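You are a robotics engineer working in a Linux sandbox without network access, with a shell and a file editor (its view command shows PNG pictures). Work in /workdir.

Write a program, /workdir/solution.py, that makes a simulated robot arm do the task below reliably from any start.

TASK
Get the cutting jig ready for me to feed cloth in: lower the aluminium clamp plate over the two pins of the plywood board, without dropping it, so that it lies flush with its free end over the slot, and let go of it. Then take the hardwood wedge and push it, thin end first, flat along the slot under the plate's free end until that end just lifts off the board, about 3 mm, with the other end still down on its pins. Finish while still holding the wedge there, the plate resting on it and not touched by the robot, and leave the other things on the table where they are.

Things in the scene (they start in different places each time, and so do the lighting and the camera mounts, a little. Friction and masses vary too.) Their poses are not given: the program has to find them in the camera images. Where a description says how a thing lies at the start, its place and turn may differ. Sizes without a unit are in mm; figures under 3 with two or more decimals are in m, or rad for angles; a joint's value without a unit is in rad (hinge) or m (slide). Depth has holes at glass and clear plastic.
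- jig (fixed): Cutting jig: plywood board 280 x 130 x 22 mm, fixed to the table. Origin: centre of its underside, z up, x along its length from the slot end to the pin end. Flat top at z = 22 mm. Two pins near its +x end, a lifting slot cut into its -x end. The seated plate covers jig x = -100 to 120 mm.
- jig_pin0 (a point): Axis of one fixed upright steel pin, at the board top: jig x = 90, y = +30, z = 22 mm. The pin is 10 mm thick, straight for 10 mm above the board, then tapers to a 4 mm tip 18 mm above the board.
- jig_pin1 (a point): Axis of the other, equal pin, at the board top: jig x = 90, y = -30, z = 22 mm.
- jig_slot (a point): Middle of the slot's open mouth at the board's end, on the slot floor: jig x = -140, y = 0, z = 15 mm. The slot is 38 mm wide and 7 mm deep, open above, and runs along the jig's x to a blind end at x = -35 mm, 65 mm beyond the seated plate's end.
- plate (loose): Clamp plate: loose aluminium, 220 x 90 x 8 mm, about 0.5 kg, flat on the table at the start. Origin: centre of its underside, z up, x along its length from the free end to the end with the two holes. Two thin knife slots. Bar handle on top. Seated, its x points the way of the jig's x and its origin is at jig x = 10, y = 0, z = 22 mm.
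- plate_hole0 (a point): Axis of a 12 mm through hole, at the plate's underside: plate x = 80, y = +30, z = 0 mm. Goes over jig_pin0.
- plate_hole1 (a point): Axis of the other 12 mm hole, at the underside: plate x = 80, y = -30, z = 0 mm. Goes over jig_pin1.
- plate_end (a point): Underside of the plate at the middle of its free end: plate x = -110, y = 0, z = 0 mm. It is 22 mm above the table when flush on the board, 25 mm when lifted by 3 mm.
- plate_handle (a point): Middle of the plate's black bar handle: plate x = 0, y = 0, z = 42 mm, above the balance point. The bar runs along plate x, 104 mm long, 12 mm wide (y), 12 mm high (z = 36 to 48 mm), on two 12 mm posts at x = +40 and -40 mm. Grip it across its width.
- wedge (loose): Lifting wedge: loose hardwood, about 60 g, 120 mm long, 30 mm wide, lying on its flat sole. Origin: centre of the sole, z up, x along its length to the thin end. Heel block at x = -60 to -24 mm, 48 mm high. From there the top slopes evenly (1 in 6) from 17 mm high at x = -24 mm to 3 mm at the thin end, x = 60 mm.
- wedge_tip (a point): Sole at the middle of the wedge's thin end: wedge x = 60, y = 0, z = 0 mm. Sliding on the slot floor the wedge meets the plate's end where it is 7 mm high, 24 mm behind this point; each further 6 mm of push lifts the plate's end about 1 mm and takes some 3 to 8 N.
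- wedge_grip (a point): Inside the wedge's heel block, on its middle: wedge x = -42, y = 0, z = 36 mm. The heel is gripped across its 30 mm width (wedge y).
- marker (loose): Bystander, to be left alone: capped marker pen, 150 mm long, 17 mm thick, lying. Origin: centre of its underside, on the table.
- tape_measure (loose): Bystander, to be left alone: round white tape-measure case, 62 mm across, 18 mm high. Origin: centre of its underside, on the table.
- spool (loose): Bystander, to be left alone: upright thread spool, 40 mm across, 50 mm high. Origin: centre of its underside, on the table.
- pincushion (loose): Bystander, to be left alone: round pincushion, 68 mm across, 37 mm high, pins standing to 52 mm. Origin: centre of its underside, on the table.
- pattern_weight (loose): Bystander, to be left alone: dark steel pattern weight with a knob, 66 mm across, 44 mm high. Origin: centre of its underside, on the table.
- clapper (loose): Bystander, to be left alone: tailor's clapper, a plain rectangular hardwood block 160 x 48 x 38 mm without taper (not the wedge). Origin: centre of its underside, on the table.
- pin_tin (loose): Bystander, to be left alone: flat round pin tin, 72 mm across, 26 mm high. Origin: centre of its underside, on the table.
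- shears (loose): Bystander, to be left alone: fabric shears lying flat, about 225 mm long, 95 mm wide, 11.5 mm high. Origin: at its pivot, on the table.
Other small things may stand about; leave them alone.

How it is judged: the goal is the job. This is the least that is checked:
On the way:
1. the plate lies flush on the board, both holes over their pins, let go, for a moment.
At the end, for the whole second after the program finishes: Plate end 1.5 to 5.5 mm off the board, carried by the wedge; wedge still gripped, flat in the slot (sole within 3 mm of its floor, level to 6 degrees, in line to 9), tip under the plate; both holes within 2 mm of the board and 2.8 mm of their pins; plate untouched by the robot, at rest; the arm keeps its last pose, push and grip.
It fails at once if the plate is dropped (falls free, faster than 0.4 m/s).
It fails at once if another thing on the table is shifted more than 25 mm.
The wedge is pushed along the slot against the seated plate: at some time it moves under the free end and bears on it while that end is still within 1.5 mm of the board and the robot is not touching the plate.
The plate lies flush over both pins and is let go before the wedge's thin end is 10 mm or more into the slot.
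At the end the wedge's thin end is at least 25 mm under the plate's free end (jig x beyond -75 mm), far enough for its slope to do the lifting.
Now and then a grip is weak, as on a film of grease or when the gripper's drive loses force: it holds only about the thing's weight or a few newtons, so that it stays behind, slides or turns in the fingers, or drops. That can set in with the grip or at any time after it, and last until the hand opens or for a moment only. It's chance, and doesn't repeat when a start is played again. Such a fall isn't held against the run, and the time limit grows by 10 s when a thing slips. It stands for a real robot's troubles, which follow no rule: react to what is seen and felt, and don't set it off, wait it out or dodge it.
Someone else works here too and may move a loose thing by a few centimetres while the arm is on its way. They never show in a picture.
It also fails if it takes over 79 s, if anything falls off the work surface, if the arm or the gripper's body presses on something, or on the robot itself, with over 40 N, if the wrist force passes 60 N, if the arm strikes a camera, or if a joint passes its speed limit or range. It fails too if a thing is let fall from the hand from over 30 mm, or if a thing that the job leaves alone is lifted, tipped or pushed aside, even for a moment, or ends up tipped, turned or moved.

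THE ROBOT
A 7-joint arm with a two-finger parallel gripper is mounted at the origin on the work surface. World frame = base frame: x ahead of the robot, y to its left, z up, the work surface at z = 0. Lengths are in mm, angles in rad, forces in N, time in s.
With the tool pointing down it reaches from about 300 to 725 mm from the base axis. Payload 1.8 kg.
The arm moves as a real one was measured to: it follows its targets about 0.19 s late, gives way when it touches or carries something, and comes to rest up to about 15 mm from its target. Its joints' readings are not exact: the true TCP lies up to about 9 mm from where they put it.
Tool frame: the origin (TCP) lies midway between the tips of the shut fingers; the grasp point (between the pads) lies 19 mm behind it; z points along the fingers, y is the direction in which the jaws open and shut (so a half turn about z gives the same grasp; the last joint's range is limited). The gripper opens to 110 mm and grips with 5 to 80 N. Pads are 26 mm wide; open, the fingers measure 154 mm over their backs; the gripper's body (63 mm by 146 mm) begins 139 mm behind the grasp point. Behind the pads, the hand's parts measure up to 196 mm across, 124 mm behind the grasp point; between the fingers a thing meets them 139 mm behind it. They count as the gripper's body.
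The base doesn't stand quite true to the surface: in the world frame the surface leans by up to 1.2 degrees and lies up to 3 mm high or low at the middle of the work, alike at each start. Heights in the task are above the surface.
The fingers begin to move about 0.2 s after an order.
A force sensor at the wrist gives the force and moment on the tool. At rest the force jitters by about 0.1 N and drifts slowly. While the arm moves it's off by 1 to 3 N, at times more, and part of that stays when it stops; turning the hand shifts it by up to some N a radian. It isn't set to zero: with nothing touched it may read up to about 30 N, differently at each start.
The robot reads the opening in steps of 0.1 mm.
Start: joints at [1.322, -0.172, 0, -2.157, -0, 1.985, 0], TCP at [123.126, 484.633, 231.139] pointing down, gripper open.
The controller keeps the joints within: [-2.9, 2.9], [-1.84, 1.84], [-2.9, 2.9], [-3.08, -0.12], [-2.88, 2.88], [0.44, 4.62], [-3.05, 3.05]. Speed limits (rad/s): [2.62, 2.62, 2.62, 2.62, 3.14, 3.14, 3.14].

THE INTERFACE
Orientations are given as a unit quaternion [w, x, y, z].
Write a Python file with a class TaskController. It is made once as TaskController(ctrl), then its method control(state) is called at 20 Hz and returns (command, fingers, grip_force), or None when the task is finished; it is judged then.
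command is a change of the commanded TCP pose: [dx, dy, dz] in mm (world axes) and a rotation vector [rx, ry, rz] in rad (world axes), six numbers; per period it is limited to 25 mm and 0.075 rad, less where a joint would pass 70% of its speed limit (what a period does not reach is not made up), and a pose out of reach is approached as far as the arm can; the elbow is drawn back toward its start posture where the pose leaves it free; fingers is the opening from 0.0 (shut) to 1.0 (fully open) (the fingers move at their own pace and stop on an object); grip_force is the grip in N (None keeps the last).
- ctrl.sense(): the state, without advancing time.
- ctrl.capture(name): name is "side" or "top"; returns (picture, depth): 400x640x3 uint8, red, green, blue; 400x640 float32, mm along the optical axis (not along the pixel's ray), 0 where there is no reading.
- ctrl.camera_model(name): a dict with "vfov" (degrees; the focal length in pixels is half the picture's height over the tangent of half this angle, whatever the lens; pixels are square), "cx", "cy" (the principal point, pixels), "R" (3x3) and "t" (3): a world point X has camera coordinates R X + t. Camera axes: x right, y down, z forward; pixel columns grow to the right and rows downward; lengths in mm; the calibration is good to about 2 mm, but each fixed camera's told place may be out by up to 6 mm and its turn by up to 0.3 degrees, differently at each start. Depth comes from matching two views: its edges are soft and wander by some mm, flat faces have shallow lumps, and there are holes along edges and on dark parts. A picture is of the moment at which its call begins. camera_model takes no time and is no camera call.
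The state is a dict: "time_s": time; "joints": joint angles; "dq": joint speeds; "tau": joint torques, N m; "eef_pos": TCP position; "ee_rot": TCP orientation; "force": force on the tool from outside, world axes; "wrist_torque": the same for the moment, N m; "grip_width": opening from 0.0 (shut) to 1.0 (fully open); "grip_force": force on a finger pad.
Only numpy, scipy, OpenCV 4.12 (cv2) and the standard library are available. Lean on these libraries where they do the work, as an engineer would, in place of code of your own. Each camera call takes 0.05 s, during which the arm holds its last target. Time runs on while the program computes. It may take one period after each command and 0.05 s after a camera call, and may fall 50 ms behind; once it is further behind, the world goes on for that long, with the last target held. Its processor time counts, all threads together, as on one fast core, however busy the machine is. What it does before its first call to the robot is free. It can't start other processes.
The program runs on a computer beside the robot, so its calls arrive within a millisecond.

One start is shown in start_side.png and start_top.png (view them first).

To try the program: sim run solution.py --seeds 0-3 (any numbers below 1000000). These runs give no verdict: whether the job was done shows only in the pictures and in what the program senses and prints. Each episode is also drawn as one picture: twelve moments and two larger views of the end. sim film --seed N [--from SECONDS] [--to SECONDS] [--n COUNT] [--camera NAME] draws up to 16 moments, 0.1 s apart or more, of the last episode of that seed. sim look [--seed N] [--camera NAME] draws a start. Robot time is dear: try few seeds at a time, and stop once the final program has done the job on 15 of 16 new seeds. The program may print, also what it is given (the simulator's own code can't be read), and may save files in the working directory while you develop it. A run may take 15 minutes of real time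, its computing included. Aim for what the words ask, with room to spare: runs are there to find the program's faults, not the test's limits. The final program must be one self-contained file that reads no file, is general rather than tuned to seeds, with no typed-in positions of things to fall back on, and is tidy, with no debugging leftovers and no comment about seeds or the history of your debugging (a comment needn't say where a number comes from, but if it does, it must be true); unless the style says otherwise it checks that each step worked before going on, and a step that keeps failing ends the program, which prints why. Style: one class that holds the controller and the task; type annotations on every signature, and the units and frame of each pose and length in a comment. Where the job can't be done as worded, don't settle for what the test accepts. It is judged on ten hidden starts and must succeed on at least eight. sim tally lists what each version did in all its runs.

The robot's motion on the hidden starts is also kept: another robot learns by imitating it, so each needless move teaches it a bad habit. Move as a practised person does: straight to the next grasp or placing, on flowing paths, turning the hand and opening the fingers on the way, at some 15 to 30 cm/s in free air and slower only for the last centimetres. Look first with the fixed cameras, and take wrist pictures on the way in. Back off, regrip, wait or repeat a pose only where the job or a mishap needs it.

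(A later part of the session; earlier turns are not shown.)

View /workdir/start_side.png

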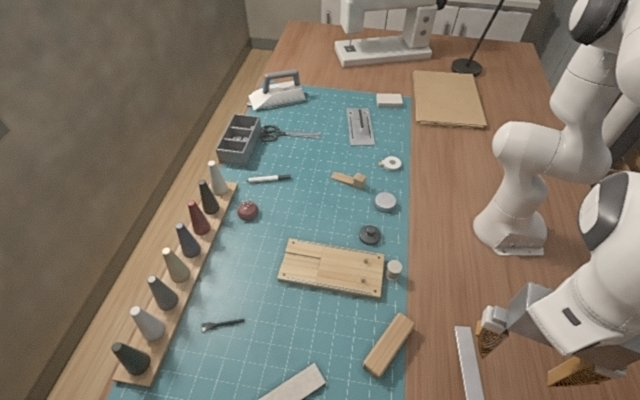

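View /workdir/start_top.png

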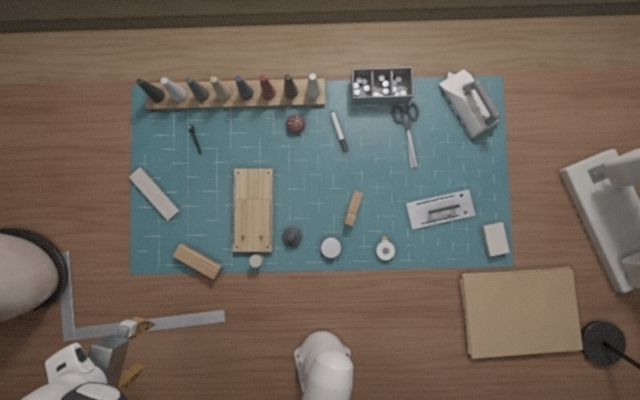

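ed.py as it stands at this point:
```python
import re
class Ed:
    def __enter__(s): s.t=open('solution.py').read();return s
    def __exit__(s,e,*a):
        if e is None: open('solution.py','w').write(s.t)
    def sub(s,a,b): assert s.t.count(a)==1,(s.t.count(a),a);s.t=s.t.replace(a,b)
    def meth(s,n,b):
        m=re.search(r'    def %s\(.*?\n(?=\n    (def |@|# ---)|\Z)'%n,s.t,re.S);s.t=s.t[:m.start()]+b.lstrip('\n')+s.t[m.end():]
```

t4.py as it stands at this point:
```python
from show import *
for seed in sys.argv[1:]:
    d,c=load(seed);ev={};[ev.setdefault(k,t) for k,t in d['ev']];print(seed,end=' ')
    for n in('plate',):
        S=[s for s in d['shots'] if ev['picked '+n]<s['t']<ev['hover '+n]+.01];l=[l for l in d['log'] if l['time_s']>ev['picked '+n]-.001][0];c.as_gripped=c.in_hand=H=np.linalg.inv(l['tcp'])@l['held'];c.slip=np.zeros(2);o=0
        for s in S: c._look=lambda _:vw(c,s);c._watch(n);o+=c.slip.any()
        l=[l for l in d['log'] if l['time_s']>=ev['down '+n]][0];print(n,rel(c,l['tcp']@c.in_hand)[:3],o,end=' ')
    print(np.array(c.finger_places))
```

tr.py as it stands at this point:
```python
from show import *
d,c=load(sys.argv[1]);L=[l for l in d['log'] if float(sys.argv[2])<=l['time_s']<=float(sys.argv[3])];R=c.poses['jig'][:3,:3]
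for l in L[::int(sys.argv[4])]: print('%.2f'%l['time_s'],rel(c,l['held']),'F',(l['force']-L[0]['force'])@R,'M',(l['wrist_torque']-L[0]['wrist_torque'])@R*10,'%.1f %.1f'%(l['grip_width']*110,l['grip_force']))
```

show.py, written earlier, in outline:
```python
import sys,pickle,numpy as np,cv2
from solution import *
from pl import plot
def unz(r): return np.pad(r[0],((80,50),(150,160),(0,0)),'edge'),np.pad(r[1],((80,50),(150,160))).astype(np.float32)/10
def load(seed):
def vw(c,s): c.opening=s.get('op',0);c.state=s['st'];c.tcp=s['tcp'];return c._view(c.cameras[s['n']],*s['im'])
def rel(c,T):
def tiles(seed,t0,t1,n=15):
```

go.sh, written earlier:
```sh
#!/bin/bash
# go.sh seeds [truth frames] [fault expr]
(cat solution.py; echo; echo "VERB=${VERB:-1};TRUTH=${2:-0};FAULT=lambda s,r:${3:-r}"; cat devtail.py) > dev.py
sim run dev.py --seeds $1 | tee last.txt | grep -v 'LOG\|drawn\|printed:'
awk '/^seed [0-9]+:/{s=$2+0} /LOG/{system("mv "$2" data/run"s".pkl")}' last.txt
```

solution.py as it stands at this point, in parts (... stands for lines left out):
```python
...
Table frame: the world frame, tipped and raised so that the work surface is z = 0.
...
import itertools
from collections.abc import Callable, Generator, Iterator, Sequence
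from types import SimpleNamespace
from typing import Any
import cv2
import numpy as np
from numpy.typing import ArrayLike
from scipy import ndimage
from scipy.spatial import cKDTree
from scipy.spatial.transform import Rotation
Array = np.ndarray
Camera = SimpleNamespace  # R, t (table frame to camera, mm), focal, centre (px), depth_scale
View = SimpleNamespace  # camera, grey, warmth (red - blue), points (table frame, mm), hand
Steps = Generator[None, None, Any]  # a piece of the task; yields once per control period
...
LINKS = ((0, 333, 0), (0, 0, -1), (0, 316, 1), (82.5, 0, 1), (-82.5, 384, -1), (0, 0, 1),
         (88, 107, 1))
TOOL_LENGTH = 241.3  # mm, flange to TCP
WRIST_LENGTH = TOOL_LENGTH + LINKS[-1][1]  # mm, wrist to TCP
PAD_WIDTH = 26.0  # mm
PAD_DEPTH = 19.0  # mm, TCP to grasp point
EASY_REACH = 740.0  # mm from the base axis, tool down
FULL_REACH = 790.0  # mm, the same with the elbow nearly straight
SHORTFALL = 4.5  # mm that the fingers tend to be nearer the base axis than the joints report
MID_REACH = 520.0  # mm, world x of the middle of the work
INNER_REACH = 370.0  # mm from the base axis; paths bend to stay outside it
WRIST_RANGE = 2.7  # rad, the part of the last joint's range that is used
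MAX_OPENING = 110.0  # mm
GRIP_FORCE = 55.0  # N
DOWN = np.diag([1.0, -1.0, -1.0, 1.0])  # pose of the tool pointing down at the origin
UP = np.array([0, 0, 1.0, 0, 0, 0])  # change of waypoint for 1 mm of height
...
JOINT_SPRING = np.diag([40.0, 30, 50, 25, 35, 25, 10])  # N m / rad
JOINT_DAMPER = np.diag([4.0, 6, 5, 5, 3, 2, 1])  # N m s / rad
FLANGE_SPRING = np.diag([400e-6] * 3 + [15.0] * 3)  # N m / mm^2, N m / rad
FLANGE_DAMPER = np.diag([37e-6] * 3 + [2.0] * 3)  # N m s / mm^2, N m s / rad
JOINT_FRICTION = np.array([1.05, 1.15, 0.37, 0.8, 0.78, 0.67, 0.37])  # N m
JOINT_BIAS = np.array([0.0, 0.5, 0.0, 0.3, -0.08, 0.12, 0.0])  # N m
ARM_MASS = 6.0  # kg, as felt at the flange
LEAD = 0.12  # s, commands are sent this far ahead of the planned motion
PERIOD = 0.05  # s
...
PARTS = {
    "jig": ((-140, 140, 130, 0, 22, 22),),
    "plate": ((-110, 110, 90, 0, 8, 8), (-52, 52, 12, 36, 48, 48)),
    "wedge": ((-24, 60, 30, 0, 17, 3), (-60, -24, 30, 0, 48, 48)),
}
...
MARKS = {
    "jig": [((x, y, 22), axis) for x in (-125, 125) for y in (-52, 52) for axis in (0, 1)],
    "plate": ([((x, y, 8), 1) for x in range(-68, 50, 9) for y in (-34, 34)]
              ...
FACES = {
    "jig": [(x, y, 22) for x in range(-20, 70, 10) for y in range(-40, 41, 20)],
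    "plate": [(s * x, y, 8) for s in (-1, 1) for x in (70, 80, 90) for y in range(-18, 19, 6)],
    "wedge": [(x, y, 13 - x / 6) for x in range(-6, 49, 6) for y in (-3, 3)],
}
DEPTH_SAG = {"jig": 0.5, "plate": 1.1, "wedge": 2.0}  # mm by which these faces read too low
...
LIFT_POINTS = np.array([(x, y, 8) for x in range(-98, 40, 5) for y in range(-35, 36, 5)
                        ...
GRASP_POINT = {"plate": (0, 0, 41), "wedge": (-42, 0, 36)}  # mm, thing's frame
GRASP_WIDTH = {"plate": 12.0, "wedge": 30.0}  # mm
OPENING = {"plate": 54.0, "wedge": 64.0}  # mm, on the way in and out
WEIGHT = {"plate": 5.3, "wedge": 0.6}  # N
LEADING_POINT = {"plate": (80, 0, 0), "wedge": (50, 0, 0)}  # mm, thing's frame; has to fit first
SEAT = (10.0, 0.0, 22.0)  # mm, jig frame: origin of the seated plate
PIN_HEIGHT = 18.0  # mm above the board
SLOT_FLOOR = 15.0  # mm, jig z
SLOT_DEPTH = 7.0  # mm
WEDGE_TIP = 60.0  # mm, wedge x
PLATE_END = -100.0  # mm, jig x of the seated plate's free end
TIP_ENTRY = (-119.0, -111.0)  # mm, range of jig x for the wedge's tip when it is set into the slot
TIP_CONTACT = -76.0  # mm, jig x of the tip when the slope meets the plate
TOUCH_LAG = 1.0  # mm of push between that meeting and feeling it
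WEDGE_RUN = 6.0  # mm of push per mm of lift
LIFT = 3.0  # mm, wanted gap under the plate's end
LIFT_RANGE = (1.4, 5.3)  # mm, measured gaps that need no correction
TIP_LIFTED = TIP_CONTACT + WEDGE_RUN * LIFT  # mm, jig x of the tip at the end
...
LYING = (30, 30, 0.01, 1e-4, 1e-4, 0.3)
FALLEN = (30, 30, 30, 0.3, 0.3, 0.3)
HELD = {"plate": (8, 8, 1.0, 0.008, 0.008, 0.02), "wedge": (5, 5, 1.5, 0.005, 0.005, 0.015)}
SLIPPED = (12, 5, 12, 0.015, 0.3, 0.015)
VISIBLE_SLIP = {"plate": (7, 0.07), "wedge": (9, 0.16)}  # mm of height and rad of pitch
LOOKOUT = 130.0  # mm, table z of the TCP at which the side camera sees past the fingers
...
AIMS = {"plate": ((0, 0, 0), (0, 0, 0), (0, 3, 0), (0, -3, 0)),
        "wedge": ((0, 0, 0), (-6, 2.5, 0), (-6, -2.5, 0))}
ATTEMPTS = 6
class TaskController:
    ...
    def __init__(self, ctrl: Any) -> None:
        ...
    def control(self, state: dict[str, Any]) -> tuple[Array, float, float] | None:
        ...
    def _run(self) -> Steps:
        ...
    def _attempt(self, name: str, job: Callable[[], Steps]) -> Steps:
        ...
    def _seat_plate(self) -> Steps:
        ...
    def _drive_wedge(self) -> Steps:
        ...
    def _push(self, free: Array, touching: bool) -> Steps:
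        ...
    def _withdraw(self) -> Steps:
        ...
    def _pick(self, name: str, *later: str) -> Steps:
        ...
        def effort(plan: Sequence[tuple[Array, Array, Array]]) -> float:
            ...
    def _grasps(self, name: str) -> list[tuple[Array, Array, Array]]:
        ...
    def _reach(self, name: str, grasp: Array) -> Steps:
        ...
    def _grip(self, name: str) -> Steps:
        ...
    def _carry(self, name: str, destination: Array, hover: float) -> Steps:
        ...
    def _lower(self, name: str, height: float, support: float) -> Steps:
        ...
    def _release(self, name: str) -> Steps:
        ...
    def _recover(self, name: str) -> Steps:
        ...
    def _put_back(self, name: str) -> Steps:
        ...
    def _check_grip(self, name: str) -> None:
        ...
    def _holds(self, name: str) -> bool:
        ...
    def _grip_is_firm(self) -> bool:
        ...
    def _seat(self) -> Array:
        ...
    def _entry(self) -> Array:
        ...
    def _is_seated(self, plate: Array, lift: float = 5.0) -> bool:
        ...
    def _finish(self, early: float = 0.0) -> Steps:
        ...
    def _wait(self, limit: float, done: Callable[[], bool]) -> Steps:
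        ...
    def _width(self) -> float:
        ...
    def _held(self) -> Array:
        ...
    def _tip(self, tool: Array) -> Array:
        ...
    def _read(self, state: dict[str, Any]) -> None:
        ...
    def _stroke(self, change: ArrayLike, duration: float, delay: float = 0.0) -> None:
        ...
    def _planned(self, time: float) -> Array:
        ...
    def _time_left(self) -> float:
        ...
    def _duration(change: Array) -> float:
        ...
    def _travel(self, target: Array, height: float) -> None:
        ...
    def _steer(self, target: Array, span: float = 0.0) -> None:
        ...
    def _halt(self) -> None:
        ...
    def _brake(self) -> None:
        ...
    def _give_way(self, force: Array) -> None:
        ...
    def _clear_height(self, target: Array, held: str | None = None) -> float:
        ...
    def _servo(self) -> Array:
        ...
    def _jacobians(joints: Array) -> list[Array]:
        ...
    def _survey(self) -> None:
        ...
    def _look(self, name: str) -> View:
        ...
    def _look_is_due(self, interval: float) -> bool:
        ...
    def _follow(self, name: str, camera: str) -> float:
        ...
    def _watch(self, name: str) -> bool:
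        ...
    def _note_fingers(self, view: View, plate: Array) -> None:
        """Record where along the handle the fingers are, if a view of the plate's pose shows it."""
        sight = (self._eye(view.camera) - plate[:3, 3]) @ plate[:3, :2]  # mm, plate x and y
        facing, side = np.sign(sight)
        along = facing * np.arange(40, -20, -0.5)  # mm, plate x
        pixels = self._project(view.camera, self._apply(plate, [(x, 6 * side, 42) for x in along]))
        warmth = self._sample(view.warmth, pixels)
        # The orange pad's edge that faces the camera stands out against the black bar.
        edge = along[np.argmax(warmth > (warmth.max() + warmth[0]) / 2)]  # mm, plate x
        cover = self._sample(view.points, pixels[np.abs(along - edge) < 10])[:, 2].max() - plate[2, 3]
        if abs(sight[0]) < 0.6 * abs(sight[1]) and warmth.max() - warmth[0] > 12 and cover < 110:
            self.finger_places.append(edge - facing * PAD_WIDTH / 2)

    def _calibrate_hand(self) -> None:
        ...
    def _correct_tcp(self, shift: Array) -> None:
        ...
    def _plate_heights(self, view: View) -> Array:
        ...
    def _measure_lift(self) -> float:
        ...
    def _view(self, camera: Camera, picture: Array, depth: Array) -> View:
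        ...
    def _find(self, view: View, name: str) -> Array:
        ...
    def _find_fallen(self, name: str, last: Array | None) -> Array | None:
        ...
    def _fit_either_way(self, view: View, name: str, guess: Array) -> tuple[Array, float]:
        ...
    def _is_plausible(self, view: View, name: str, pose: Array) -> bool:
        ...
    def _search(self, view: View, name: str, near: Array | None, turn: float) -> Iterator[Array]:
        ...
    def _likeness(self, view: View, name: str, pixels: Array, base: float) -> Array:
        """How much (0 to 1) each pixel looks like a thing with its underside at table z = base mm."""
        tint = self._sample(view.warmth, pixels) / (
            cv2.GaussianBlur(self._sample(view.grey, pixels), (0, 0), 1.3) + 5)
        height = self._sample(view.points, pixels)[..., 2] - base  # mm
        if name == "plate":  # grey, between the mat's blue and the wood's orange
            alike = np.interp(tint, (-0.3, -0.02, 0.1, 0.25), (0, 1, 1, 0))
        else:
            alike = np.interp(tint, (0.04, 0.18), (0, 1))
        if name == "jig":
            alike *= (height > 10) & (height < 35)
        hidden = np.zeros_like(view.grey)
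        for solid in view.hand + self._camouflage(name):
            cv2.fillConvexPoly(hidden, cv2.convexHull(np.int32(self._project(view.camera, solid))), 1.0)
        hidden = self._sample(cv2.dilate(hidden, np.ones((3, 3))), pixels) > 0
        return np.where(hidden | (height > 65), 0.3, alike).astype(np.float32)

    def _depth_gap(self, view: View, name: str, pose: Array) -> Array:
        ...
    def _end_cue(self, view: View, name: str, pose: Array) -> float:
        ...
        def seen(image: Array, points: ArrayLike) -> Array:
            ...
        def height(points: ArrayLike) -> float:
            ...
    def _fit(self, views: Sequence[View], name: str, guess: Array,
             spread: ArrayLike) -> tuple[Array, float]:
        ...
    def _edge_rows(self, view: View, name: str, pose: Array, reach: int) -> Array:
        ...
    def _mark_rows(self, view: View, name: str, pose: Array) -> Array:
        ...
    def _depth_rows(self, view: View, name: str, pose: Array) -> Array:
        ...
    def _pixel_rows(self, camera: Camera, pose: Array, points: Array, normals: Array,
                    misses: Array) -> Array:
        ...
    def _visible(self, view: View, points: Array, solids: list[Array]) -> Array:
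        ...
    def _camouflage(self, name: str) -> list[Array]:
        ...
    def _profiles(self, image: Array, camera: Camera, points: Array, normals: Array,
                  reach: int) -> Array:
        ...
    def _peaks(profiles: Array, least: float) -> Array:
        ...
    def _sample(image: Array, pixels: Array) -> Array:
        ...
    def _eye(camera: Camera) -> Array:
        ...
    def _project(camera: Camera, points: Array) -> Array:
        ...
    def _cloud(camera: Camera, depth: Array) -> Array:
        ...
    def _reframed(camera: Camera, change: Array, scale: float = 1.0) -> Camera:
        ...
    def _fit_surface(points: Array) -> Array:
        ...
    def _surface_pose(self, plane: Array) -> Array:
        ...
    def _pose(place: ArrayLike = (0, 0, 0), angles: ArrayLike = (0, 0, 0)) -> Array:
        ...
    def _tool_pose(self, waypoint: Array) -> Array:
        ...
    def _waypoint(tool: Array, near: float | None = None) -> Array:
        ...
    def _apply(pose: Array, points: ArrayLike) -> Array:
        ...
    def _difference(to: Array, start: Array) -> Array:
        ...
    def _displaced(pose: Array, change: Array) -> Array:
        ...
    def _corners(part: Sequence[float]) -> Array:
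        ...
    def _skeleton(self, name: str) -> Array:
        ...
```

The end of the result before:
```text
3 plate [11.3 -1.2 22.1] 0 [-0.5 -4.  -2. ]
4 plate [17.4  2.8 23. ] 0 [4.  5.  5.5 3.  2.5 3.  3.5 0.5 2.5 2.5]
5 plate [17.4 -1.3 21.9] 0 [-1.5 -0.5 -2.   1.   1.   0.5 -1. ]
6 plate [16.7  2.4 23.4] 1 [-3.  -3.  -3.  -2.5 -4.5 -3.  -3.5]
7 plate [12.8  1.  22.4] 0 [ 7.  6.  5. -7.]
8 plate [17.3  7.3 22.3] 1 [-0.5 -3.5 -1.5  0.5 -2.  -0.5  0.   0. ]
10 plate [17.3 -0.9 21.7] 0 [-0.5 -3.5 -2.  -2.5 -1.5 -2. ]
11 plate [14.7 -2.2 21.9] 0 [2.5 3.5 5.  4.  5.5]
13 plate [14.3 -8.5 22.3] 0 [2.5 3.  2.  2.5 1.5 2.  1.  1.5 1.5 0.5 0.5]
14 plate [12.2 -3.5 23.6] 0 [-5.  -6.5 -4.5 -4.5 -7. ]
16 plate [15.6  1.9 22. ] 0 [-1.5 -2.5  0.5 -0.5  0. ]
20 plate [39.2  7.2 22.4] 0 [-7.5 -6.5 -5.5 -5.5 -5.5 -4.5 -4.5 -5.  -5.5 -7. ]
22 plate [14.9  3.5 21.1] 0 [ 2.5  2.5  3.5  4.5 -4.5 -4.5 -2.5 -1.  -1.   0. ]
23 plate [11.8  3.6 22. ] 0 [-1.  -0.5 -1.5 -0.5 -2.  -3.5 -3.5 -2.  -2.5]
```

```bash
cd /workdir; python3 - <<'E'
from ed import Ed
with Ed() as e:
    e.sub('''        warmth = self._sample(view.warmth, pixels)
''','''        tint = self._sample(view.warmth, pixels) / (
            ndimage.gaussian_filter1d(self._sample(view.grey, pixels), 8) + 20)
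''')
    e.sub("warmth > (warmth.max() + warmth[0]) / 2","tint > (tint.max() + tint[0]) / 2");e.sub("warmth.max() - warmth[0] > 12","tint.max() - tint[0] > 0.12")
E
python3 t4.py 3 4 5 6 7 8 10 11 13 14 16 20 22 23; ./go.sh 17-20 0 "inject(s,r,'picked plate',(T:=1.3+s.poses['jig'][0,3]//10%5*.4),T+.15,f=30)"; ./go.sh 21-24 0 "inject(s,r,'picked wedge',(T:=.9+s.poses['jig'][0,3]//10%4*.5),T+.15,f=45)"
```

```text
3 plate [11.3 -1.2 22.1] 0 [6.5 3.5 3.5]
4 plate [17.4  2.8 23. ] 0 [ 0.  -0.5  1.   0.  -0.5  3.5  5.5  2.   4.   4.5]
5 plate [17.4 -1.3 21.9] 0 [1.5 2.5 2.5 6.5 3.  2.5 1. ]
6 plate [16.7  2.4 23.4] 1 [-1.  -1.   0.5  5.  -2.  -0.5 -1.5]
7 plate [12.8  1.  22.4] 0 [10.   9.   9.   1.5]
8 plate [17.3  7.3 22.3] 1 [-1.5 -3.5 -0.5  1.   0.   0.5  0.5  0.5  0.5]
10 plate [17.3 -0.9 21.7] 0 [-2.5 -4.  -0.5 -0.5  0.5 -0.5]
11 plate [14.7 -2.2 21.9] 0 [5.  4.  5.  4.  5.5]
13 plate [14.3 -8.5 22.3] 0 [5.  5.5 5.5 5.5 3.5 5.5 3.  3.  3.5 2.  1.5]
14 plate [12.2 -3.5 23.6] 0 [-8.  -7.5 -3.5 -4.  -7.5]
16 plate [15.6  1.9 22. ] 0 [ 2.  -2.  -2.   1.5  1. ]
20 plate [39.2  7.2 22.4] 0 [-10.5 -10.5 -10.5  -8.5  -8.   -7.   -6.5  -5.5  -6.   -6. ]
22 plate [14.9  3.5 21.1] 0 [ 4.5  3.5  5.5  7.   0.5 -0.5  0.5  0.   1.   0.5]
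23 plate [11.8  3.6 22. ] 0 [ 0.   0.5  1.   0.5  0.  -1.  -1.   0.5 -1. ]
seed 17: ran (25.0 s, 0.55 s of it while the program computed)
  peaks (forces smoothed over 0.04 s; joint_speed as a share of its limit): {'wrist_N': 9.36, 'joint_speed': 0.63}
    The plate, attempt 1 (8.9 s): it is not between the fingers
      9.9 fallen plate False [ 7.9 23.8 33.1  4.3 -5.2  1.2]
      13.15 down plate [ 9.7 -1.2 22.8 -0.   0.1 -0.1] kin [ 9.7 -1.1 22.6  0.1 -0.  -0.2] w 9.3
      20.85 down wedge [-179.3    0.5   13.6   -0.     0.     0.1] kin [-190.     1.4   13.    -0.3    0.     0.1] w 27.8
      23.05 pushed [-117.3    0.7   15.6   -0.     0.1   -0.1] kin [-131.6    1.5   15.    -0.3    0.1   -0.1] w 27.8
    The plate's end is 2.9 mm off the board.
    Done: the plate is on its pins and its free end rests on the wedge.
      cal [ 1.9 -1.6 -0. ]
seed 18: ran (25.47 s, 0.53 s of it while the program computed)
  peaks (forces smoothed over 0.04 s; joint_speed as a share of its limit): {'wrist_N': 7.69, 'joint_speed': 0.59}; upsets: ['wedge was moved 35 mm at 3.5 s']
    The plate, attempt 1 (8.4 s): it is not between the fingers
      9.2 fallen plate False [ 16.8  68.5  19.9  -3.   -0.5 -25.5]
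      9.47 follow plate side 6.2
      13.57 down plate [11.1  0.8 22.3  0.1 -0.   0.1] kin [ 6.8  2.2 22.7 -0.9  0.4 -0.1] w 9.3
      14.53 follow wedge top 36.3
      21.38 down wedge [-179.6    0.2   13.2   -0.     0.1   -0. ] kin [-181.8    2.    12.5   -0.2    0.1   -0. ] w 28.1
      23.57 pushed [-117.2    0.6   15.    -0.     0.2   -0.1] kin [-122.3    2.4   14.3   -0.2    0.2   -0.1] w 28.0
    The plate's end is 3.5 mm off the board.
    Done: the plate is on its pins and its free end rests on the wedge.
      cal [-4.2  3.2 -0. ]
seed 19: ran (24.77 s, 0.57 s of it while the program computed)
  peaks (forces smoothed over 0.04 s; joint_speed as a share of its limit): {'wrist_N': 8.3, 'joint_speed': 0.27}
    The plate, attempt 1 (7.9 s): it is not between the fingers
      9.1 fallen plate False [ 44.6 117.6   0.   -0.    0.    0. ]
      13.43 down plate [ 9.6  0.1 21.  -0.1  0.1  0. ] kin [ 6.9 -0.1 21.9  0.3 -0.2 -0.2] w 6.9
      20.68 down wedge [-179.5    0.1   13.6   -0.     0.     0. ] kin [-181.    -0.5   14.6   -0.     0.1    0. ] w 27.4
      22.88 pushed [-116.6    0.5   13.8    0.1    0.1    0.1] kin [-117.2   -0.1   14.8    0.1    0.1    0.1] w 27.4
    The plate's end is 2.4 mm off the board.
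    Done: the plate is on its pins and its free end rests on the wedge.
      cal [-0.6  0.   0. ]
seed 20: ran (26.85 s, 0.55 s of it while the program computed)
  peaks (forces smoothed over 0.04 s; joint_speed as a share of its limit): {'wrist_N': 7.57, 'joint_speed': 0.3}; upsets: ['wedge was moved 26 mm at 3.2 s']
    The plate, attempt 1 (9.4 s): it is not between the fingers
      10.6 fallen plate False [ 5.6 29.2 32.   1.  -4.5  0.8]
      14.55 down plate [ 9.1 -1.2 21.5  0.   0.2 -0. ] kin [ 9.4 -7.2 21.8 -0.2  0.5  0. ] w 9.3
      16.40 follow wedge top 26.7
      22.75 down wedge [-179.4    0.3   12.6   -0.     0.     0.1] kin [-181.3    6.5   13.1   -0.     0.     0.1] w 29.4
      24.95 pushed [-117.4    0.2   15.3    0.     0.1   -0. ] kin [-123.5    6.4   15.7    0.1    0.1   -0. ] w 27.0
    The plate's end is 3.4 mm off the board.
    Done: the plate is on its pins and its free end rests on the wedge.
      cal [ 5.1 -8.8  0. ]
4 run
seed 21: ran (37.31 s, 2.96 s of it while the program computed)
  peaks (forces smoothed over 0.04 s; joint_speed as a share of its limit): {'wrist_N': 7.88, 'joint_speed': 0.49}
      12.06 down plate [ 9.4 -1.  20.1  0.1  0.1 -0. ] kin [ 0.9  4.1 21.3  0.2  0.2  0.2] w 9.3
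    The wedge, attempt 1 (24.2 s): it is not between the fingers
      25.2 fallen wedge False None
      29.0 fallen wedge True None
    The wedge, attempt 2 (29.0 s): it is not to be seen lying upright
      29.7 fallen wedge False None
      30.6 fallen wedge True None
    The wedge, attempt 3 (30.6 s): it is not to be seen lying upright
      31.3 fallen wedge False None
      32.0 fallen wedge True None
    The wedge, attempt 4 (32.0 s): it is not to be seen lying upright
      32.8 fallen wedge False None
      33.5 fallen wedge True None
    The wedge, attempt 5 (33.5 s): it is not to be seen lying upright
      34.3 fallen wedge False None
      35.0 fallen wedge True None
    The wedge, attempt 6 (35.0 s): it is not to be seen lying upright
    Stopped: the wedge is not in place after 6 attempts
      cal [-3.8  2.3 -0. ]
seed 22: ran (48.76 s, 2.36 s of it while the program computed)
  peaks (forces smoothed over 0.04 s; joint_speed as a share of its limit): {'wrist_N': 16.65, 'joint_speed': 0.62}
      12.76 down plate [ 9.7 -0.3 21.  -0.   0.   0.1] kin [ 2.5 -2.6 21.9 -0.1  0.2  0.2] w 9.3
    The wedge, attempt 1 (19.7 s): it is not between the fingers
      20.4 fallen wedge False None
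      24.8 fallen wedge True None
    The wedge, attempt 2 (24.8 s): it is not to be seen lying upright
      25.7 fallen wedge False [-44.2 201.7  -7.7 -92.8 -10.7  19.9]
    The wedge, attempt 3 (30.2 s): the fingers met something on the way down
      31.4 fallen wedge False None
      35.8 fallen wedge True None
    The wedge, attempt 4 (35.8 s): it is not to be seen lying upright
      36.6 fallen wedge False [-44.2 201.5  -7.6 -92.6 -10.6  19.7]
    The wedge, attempt 5 (41.0 s): the fingers met something on the way down
      42.1 fallen wedge False None
      46.5 fallen wedge True None
    The wedge, attempt 6 (46.5 s): it is not to be seen lying upright
    Stopped: the wedge is not in place after 6 attempts
      cal [-6.3 -5.4 -0. ]
seed 23: ran (25.88 s, 0.63 s of it while the program computed)
  peaks (forces smoothed over 0.04 s; joint_speed as a share of its limit): {'wrist_N': 8.9, 'joint_speed': 0.59}; upsets: ['plate was moved 27 mm at 3.3 s']
      3.55 follow plate top 27.7
      9.55 down plate [ 9.4 -0.1 22.5 -0.1  0.1 -0. ] kin [ 6.1 -3.2 22.5 -0.4  0.1 -0.2] w 9.3
    The wedge, attempt 1 (15.8 s): it is not between the fingers
      16.9 fallen wedge False [-175.8    5.5   11.3   -4.5   -7.8   11.8]
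      17.52 follow wedge side 5.9
      21.68 down wedge [-180.1    1.2   15.5   -0.    -0.2    0.5] kin [-180.1    0.8   12.7    0.1   -0.2    0.5] w 28.0
      23.93 pushed [-117.2    1.3   15.3   -0.1   -0.1    0.4] kin [-118.4    1.    12.5    0.1   -0.1    0.4] w 27.8
    The plate's end is 3.4 mm off the board.
    Done: the plate is on its pins and its free end rests on the wedge.
      cal [-3.  -3.4 -0. ]
seed 24: ran (37.56 s, 0.66 s of it while the program computed)
  peaks (forces smoothed over 0.04 s; joint_speed as a share of its limit): {'wrist_N': 9.33, 'joint_speed': 0.38}; upsets: ['plate was moved 35 mm at 3.6 s']
      4.33 follow plate side 34.4
      10.82 down plate [10.1 -1.5 23.1  0.1  0.1 -0.1] kin [ 8.8 -1.6 23.2 -0.4  0.6 -0.2] w 9.3
    The wedge, attempt 1 (16.2 s): it is not between the fingers
      17.2 fallen wedge False [-163.3   54.5   17.5   -4.8   -8.9    7.3]
      21.30 down wedge [-179.8    0.6   13.1   -0.1    0.1    0.1] kin [-179.8    0.5   12.3   -0.3    0.1    0.1] w 28.2
      24.60 pushed [-119.    -0.6   18.2    0.     0.1   -0.1] kin [-119.    -0.7   17.5   -0.2    0.1   -0.1] w 28.1
    The wedge, attempt 2 (24.6 s): it was not felt to meet the plate
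      28.20 down wedge [-162.9   55.2   17.9   -4.8   -8.9    7.4] kin [-162.8   55.1   17.1   -5.    -8.8    7.5] w 28.1
      29.6 fallen wedge False [-164.9   52.4   17.5   -5.   -12.4    6.6]
      33.46 down wedge [-178.9   -0.    14.9    0.    -0.1   -0.1] kin [-178.9   -0.5   14.7   -0.1   -0.1   -0.1] w 28.1
      35.66 pushed [-118.    -0.2   16.8    0.1    0.1   -0.3] kin [-118.4   -0.7   16.5   -0.1    0.1   -0.3] w 28.1
    The plate's end is 2.9 mm off the board.
    Done: the plate is on its pins and its free end rests on the wedge.
      cal [-2.8 -0.6 -0. ]
4 run
```

```bash
cd /workdir; python3 tr.py 24 21 24.7 3; python3 -c "
from show import *
o=[]
for seed,t in((21,29),(22,24.8)):
    d,c=load(seed);o.append(np.hstack([cv2.resize(min([s for s in d['shots'] if s['n']==n],key=lambda s:abs(s['t']-t))['im'][0][110:290,220:420],None,fx=3.5,fy=3.5) for n in('side','top')]))
    print([(round(l['time_s']),round(float(l['joints'][6]),1)) for l in d['log'][:420:20]])
cv2.imwrite('pics/z.png',np.vstack(o)[...,::-1])"
```

View /workdir/pics/z.png

```text
21.00 [-178.8   -0.3   16.    -0.1   -0.1   -0.1] F [0. 0. 0.] M [0. 0. 0.] 28.2 54.3
21.15 [-180.     1.    13.1   -0.1    0.1    0.1] F [ 0.3 -0.1  0.5] M [ 0.3 -0.9 -0.2] 28.2 54.3
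21.30 [-179.8    0.6   13.1   -0.1    0.1    0.1] F [-0.4  0.5  1.1] M [2.1 1.3 0.1] 28.2 54.3
21.45 [-179.4   -0.    13.1   -0.1   -0.    -0.1] F [-0.2  0.3  1. ] M [1.3 1.2 0.1] 28.2 54.3
21.60 [-179.1    0.1   13.4    0.     0.1    0.1] F [-0.5 -0.   0.5] M [0.3 1.3 0. ] 28.2 54.3
21.75 [-176.3   -0.7   13.5    0.2    0.2    0.1] F [-0.4 -0.1  1. ] M [ 0.5  1.7 -0.1] 28.2 54.3
21.90 [-171.9   -1.    13.9    0.1    0.2    0.1] F [-0.6 -0.1  1.3] M [0.3 1.8 0.1] 28.2 54.3
22.05 [-167.    -0.6   14.2    0.1    0.2    0. ] F [-1.2  0.1  1.6] M [0.4 2.4 0.1] 28.2 54.3
22.20 [-161.    -0.6   14.6    0.1    0.3    0. ] F [-0.8 -0.5  2.2] M [0.4 2.9 0.2] 28.2 54.3
22.35 [-154.3   -1.1   15.1    0.1    0.3   -0. ] F [-1.1 -0.4  2.5] M [0.4 3.3 0.1] 28.2 54.3
22.50 [-151.3   -1.7   15.9   -0.     0.7   -0.3] F [-4.1 -0.5  1.2] M [-0.3 15.1 -0.4] 28.2 54.3
22.65 [-145.7   -1.    16.3    0.     0.7   -0.3] F [-3.1 -0.7  2.3] M [ 1.1 11.5  0.1] 28.1 54.3
22.80 [-137.8   -1.7   16.8    0.     0.5   -0.3] F [-2.6 -0.1  2.7] M [ 1.6 11.7  0.1] 28.1 54.3
22.95 [-131.8   -1.9   17.2    0.     0.5   -0.3] F [-3.1 -0.1  3.1] M [ 1.  12.1  0.2] 28.1 54.3
23.10 [-127.1   -1.7   17.5   -0.     0.4   -0.3] F [-3.1 -0.3  2.9] M [ 1.  12.4  0.1] 28.1 54.3
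23.25 [-123.2   -1.5   17.8   -0.     0.3   -0.3] F [-3.  -0.2  2.9] M [ 1.3 12.5  0.3] 28.1 54.3
23.40 [-120.7   -1.2   18.    -0.     0.2   -0.2] F [-2.6 -0.2  2.6] M [ 1.  12.2  0.3] 28.1 54.3
23.55 [-120.1   -1.1   18.1   -0.     0.2   -0.2] F [-2.6 -0.7  2.8] M [-0.7 12.   0.3] 28.1 54.3
23.70 [-120.1   -1.1   18.1   -0.     0.2   -0.2] F [-2.6 -0.9  2.7] M [-0.6 11.9  0.3] 28.1 54.3
23.85 [-120.1   -1.1   18.1   -0.     0.2   -0.2] F [-2.7 -0.7  2.8] M [-0.6 11.8  0.3] 28.1 54.3
24.00 [-120.1   -1.1   18.1   -0.     0.2   -0.2] F [-2.4 -0.6  2.6] M [-0.3 12.   0.3] 28.1 54.3
24.15 [-120.1   -1.1   18.1   -0.     0.2   -0.2] F [-2.8 -0.5  2.5] M [-0.3 12.4  0.3] 28.1 54.3
24.30 [-119.9   -1.    18.1    0.     0.2   -0.2] F [-2.8 -0.7  2.3] M [-0.3 11.7  0.3] 28.1 54.3
24.45 [-119.3   -0.8   18.2    0.     0.1   -0.1] F [-2.4 -0.9  2. ] M [-0.6 11.2  0.2] 28.1 54.3
24.60 [-119.    -0.6   18.2    0.     0.1   -0.1] F [-2.4 -0.9  1.8] M [-1.1 11.3  0.4] 28.1 54.3
[(1, 0.0), (2, 0.0), (3, 0.1), (4, -0.0), (5, -0.2), (6, -0.2), (7, -0.4), (8, -1.3), (9, -2.4), (11, -2.9), (12, -2.8), (13, -2.9), (14, -2.6), (15, -1.8), (16, -0.5), (17, 1.1), (19, 2.4), (20, 2.9), (21, 3.0), (22, 3.0), (23, 2.5)]
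[(1, -0.0), (2, 0.2), (3, 0.8), (4, 1.4), (5, 2.0), (6, 2.3), (7, 2.3), (8, 2.1), (9, 1.2), (11, 0.3), (12, 0.1), (13, 0.1), (14, 0.2), (15, 1.1), (16, 2.2), (17, 2.4), (18, 2.4), (20, 2.0), (21, 1.8), (22, 1.6), (23, 0.8)]
```

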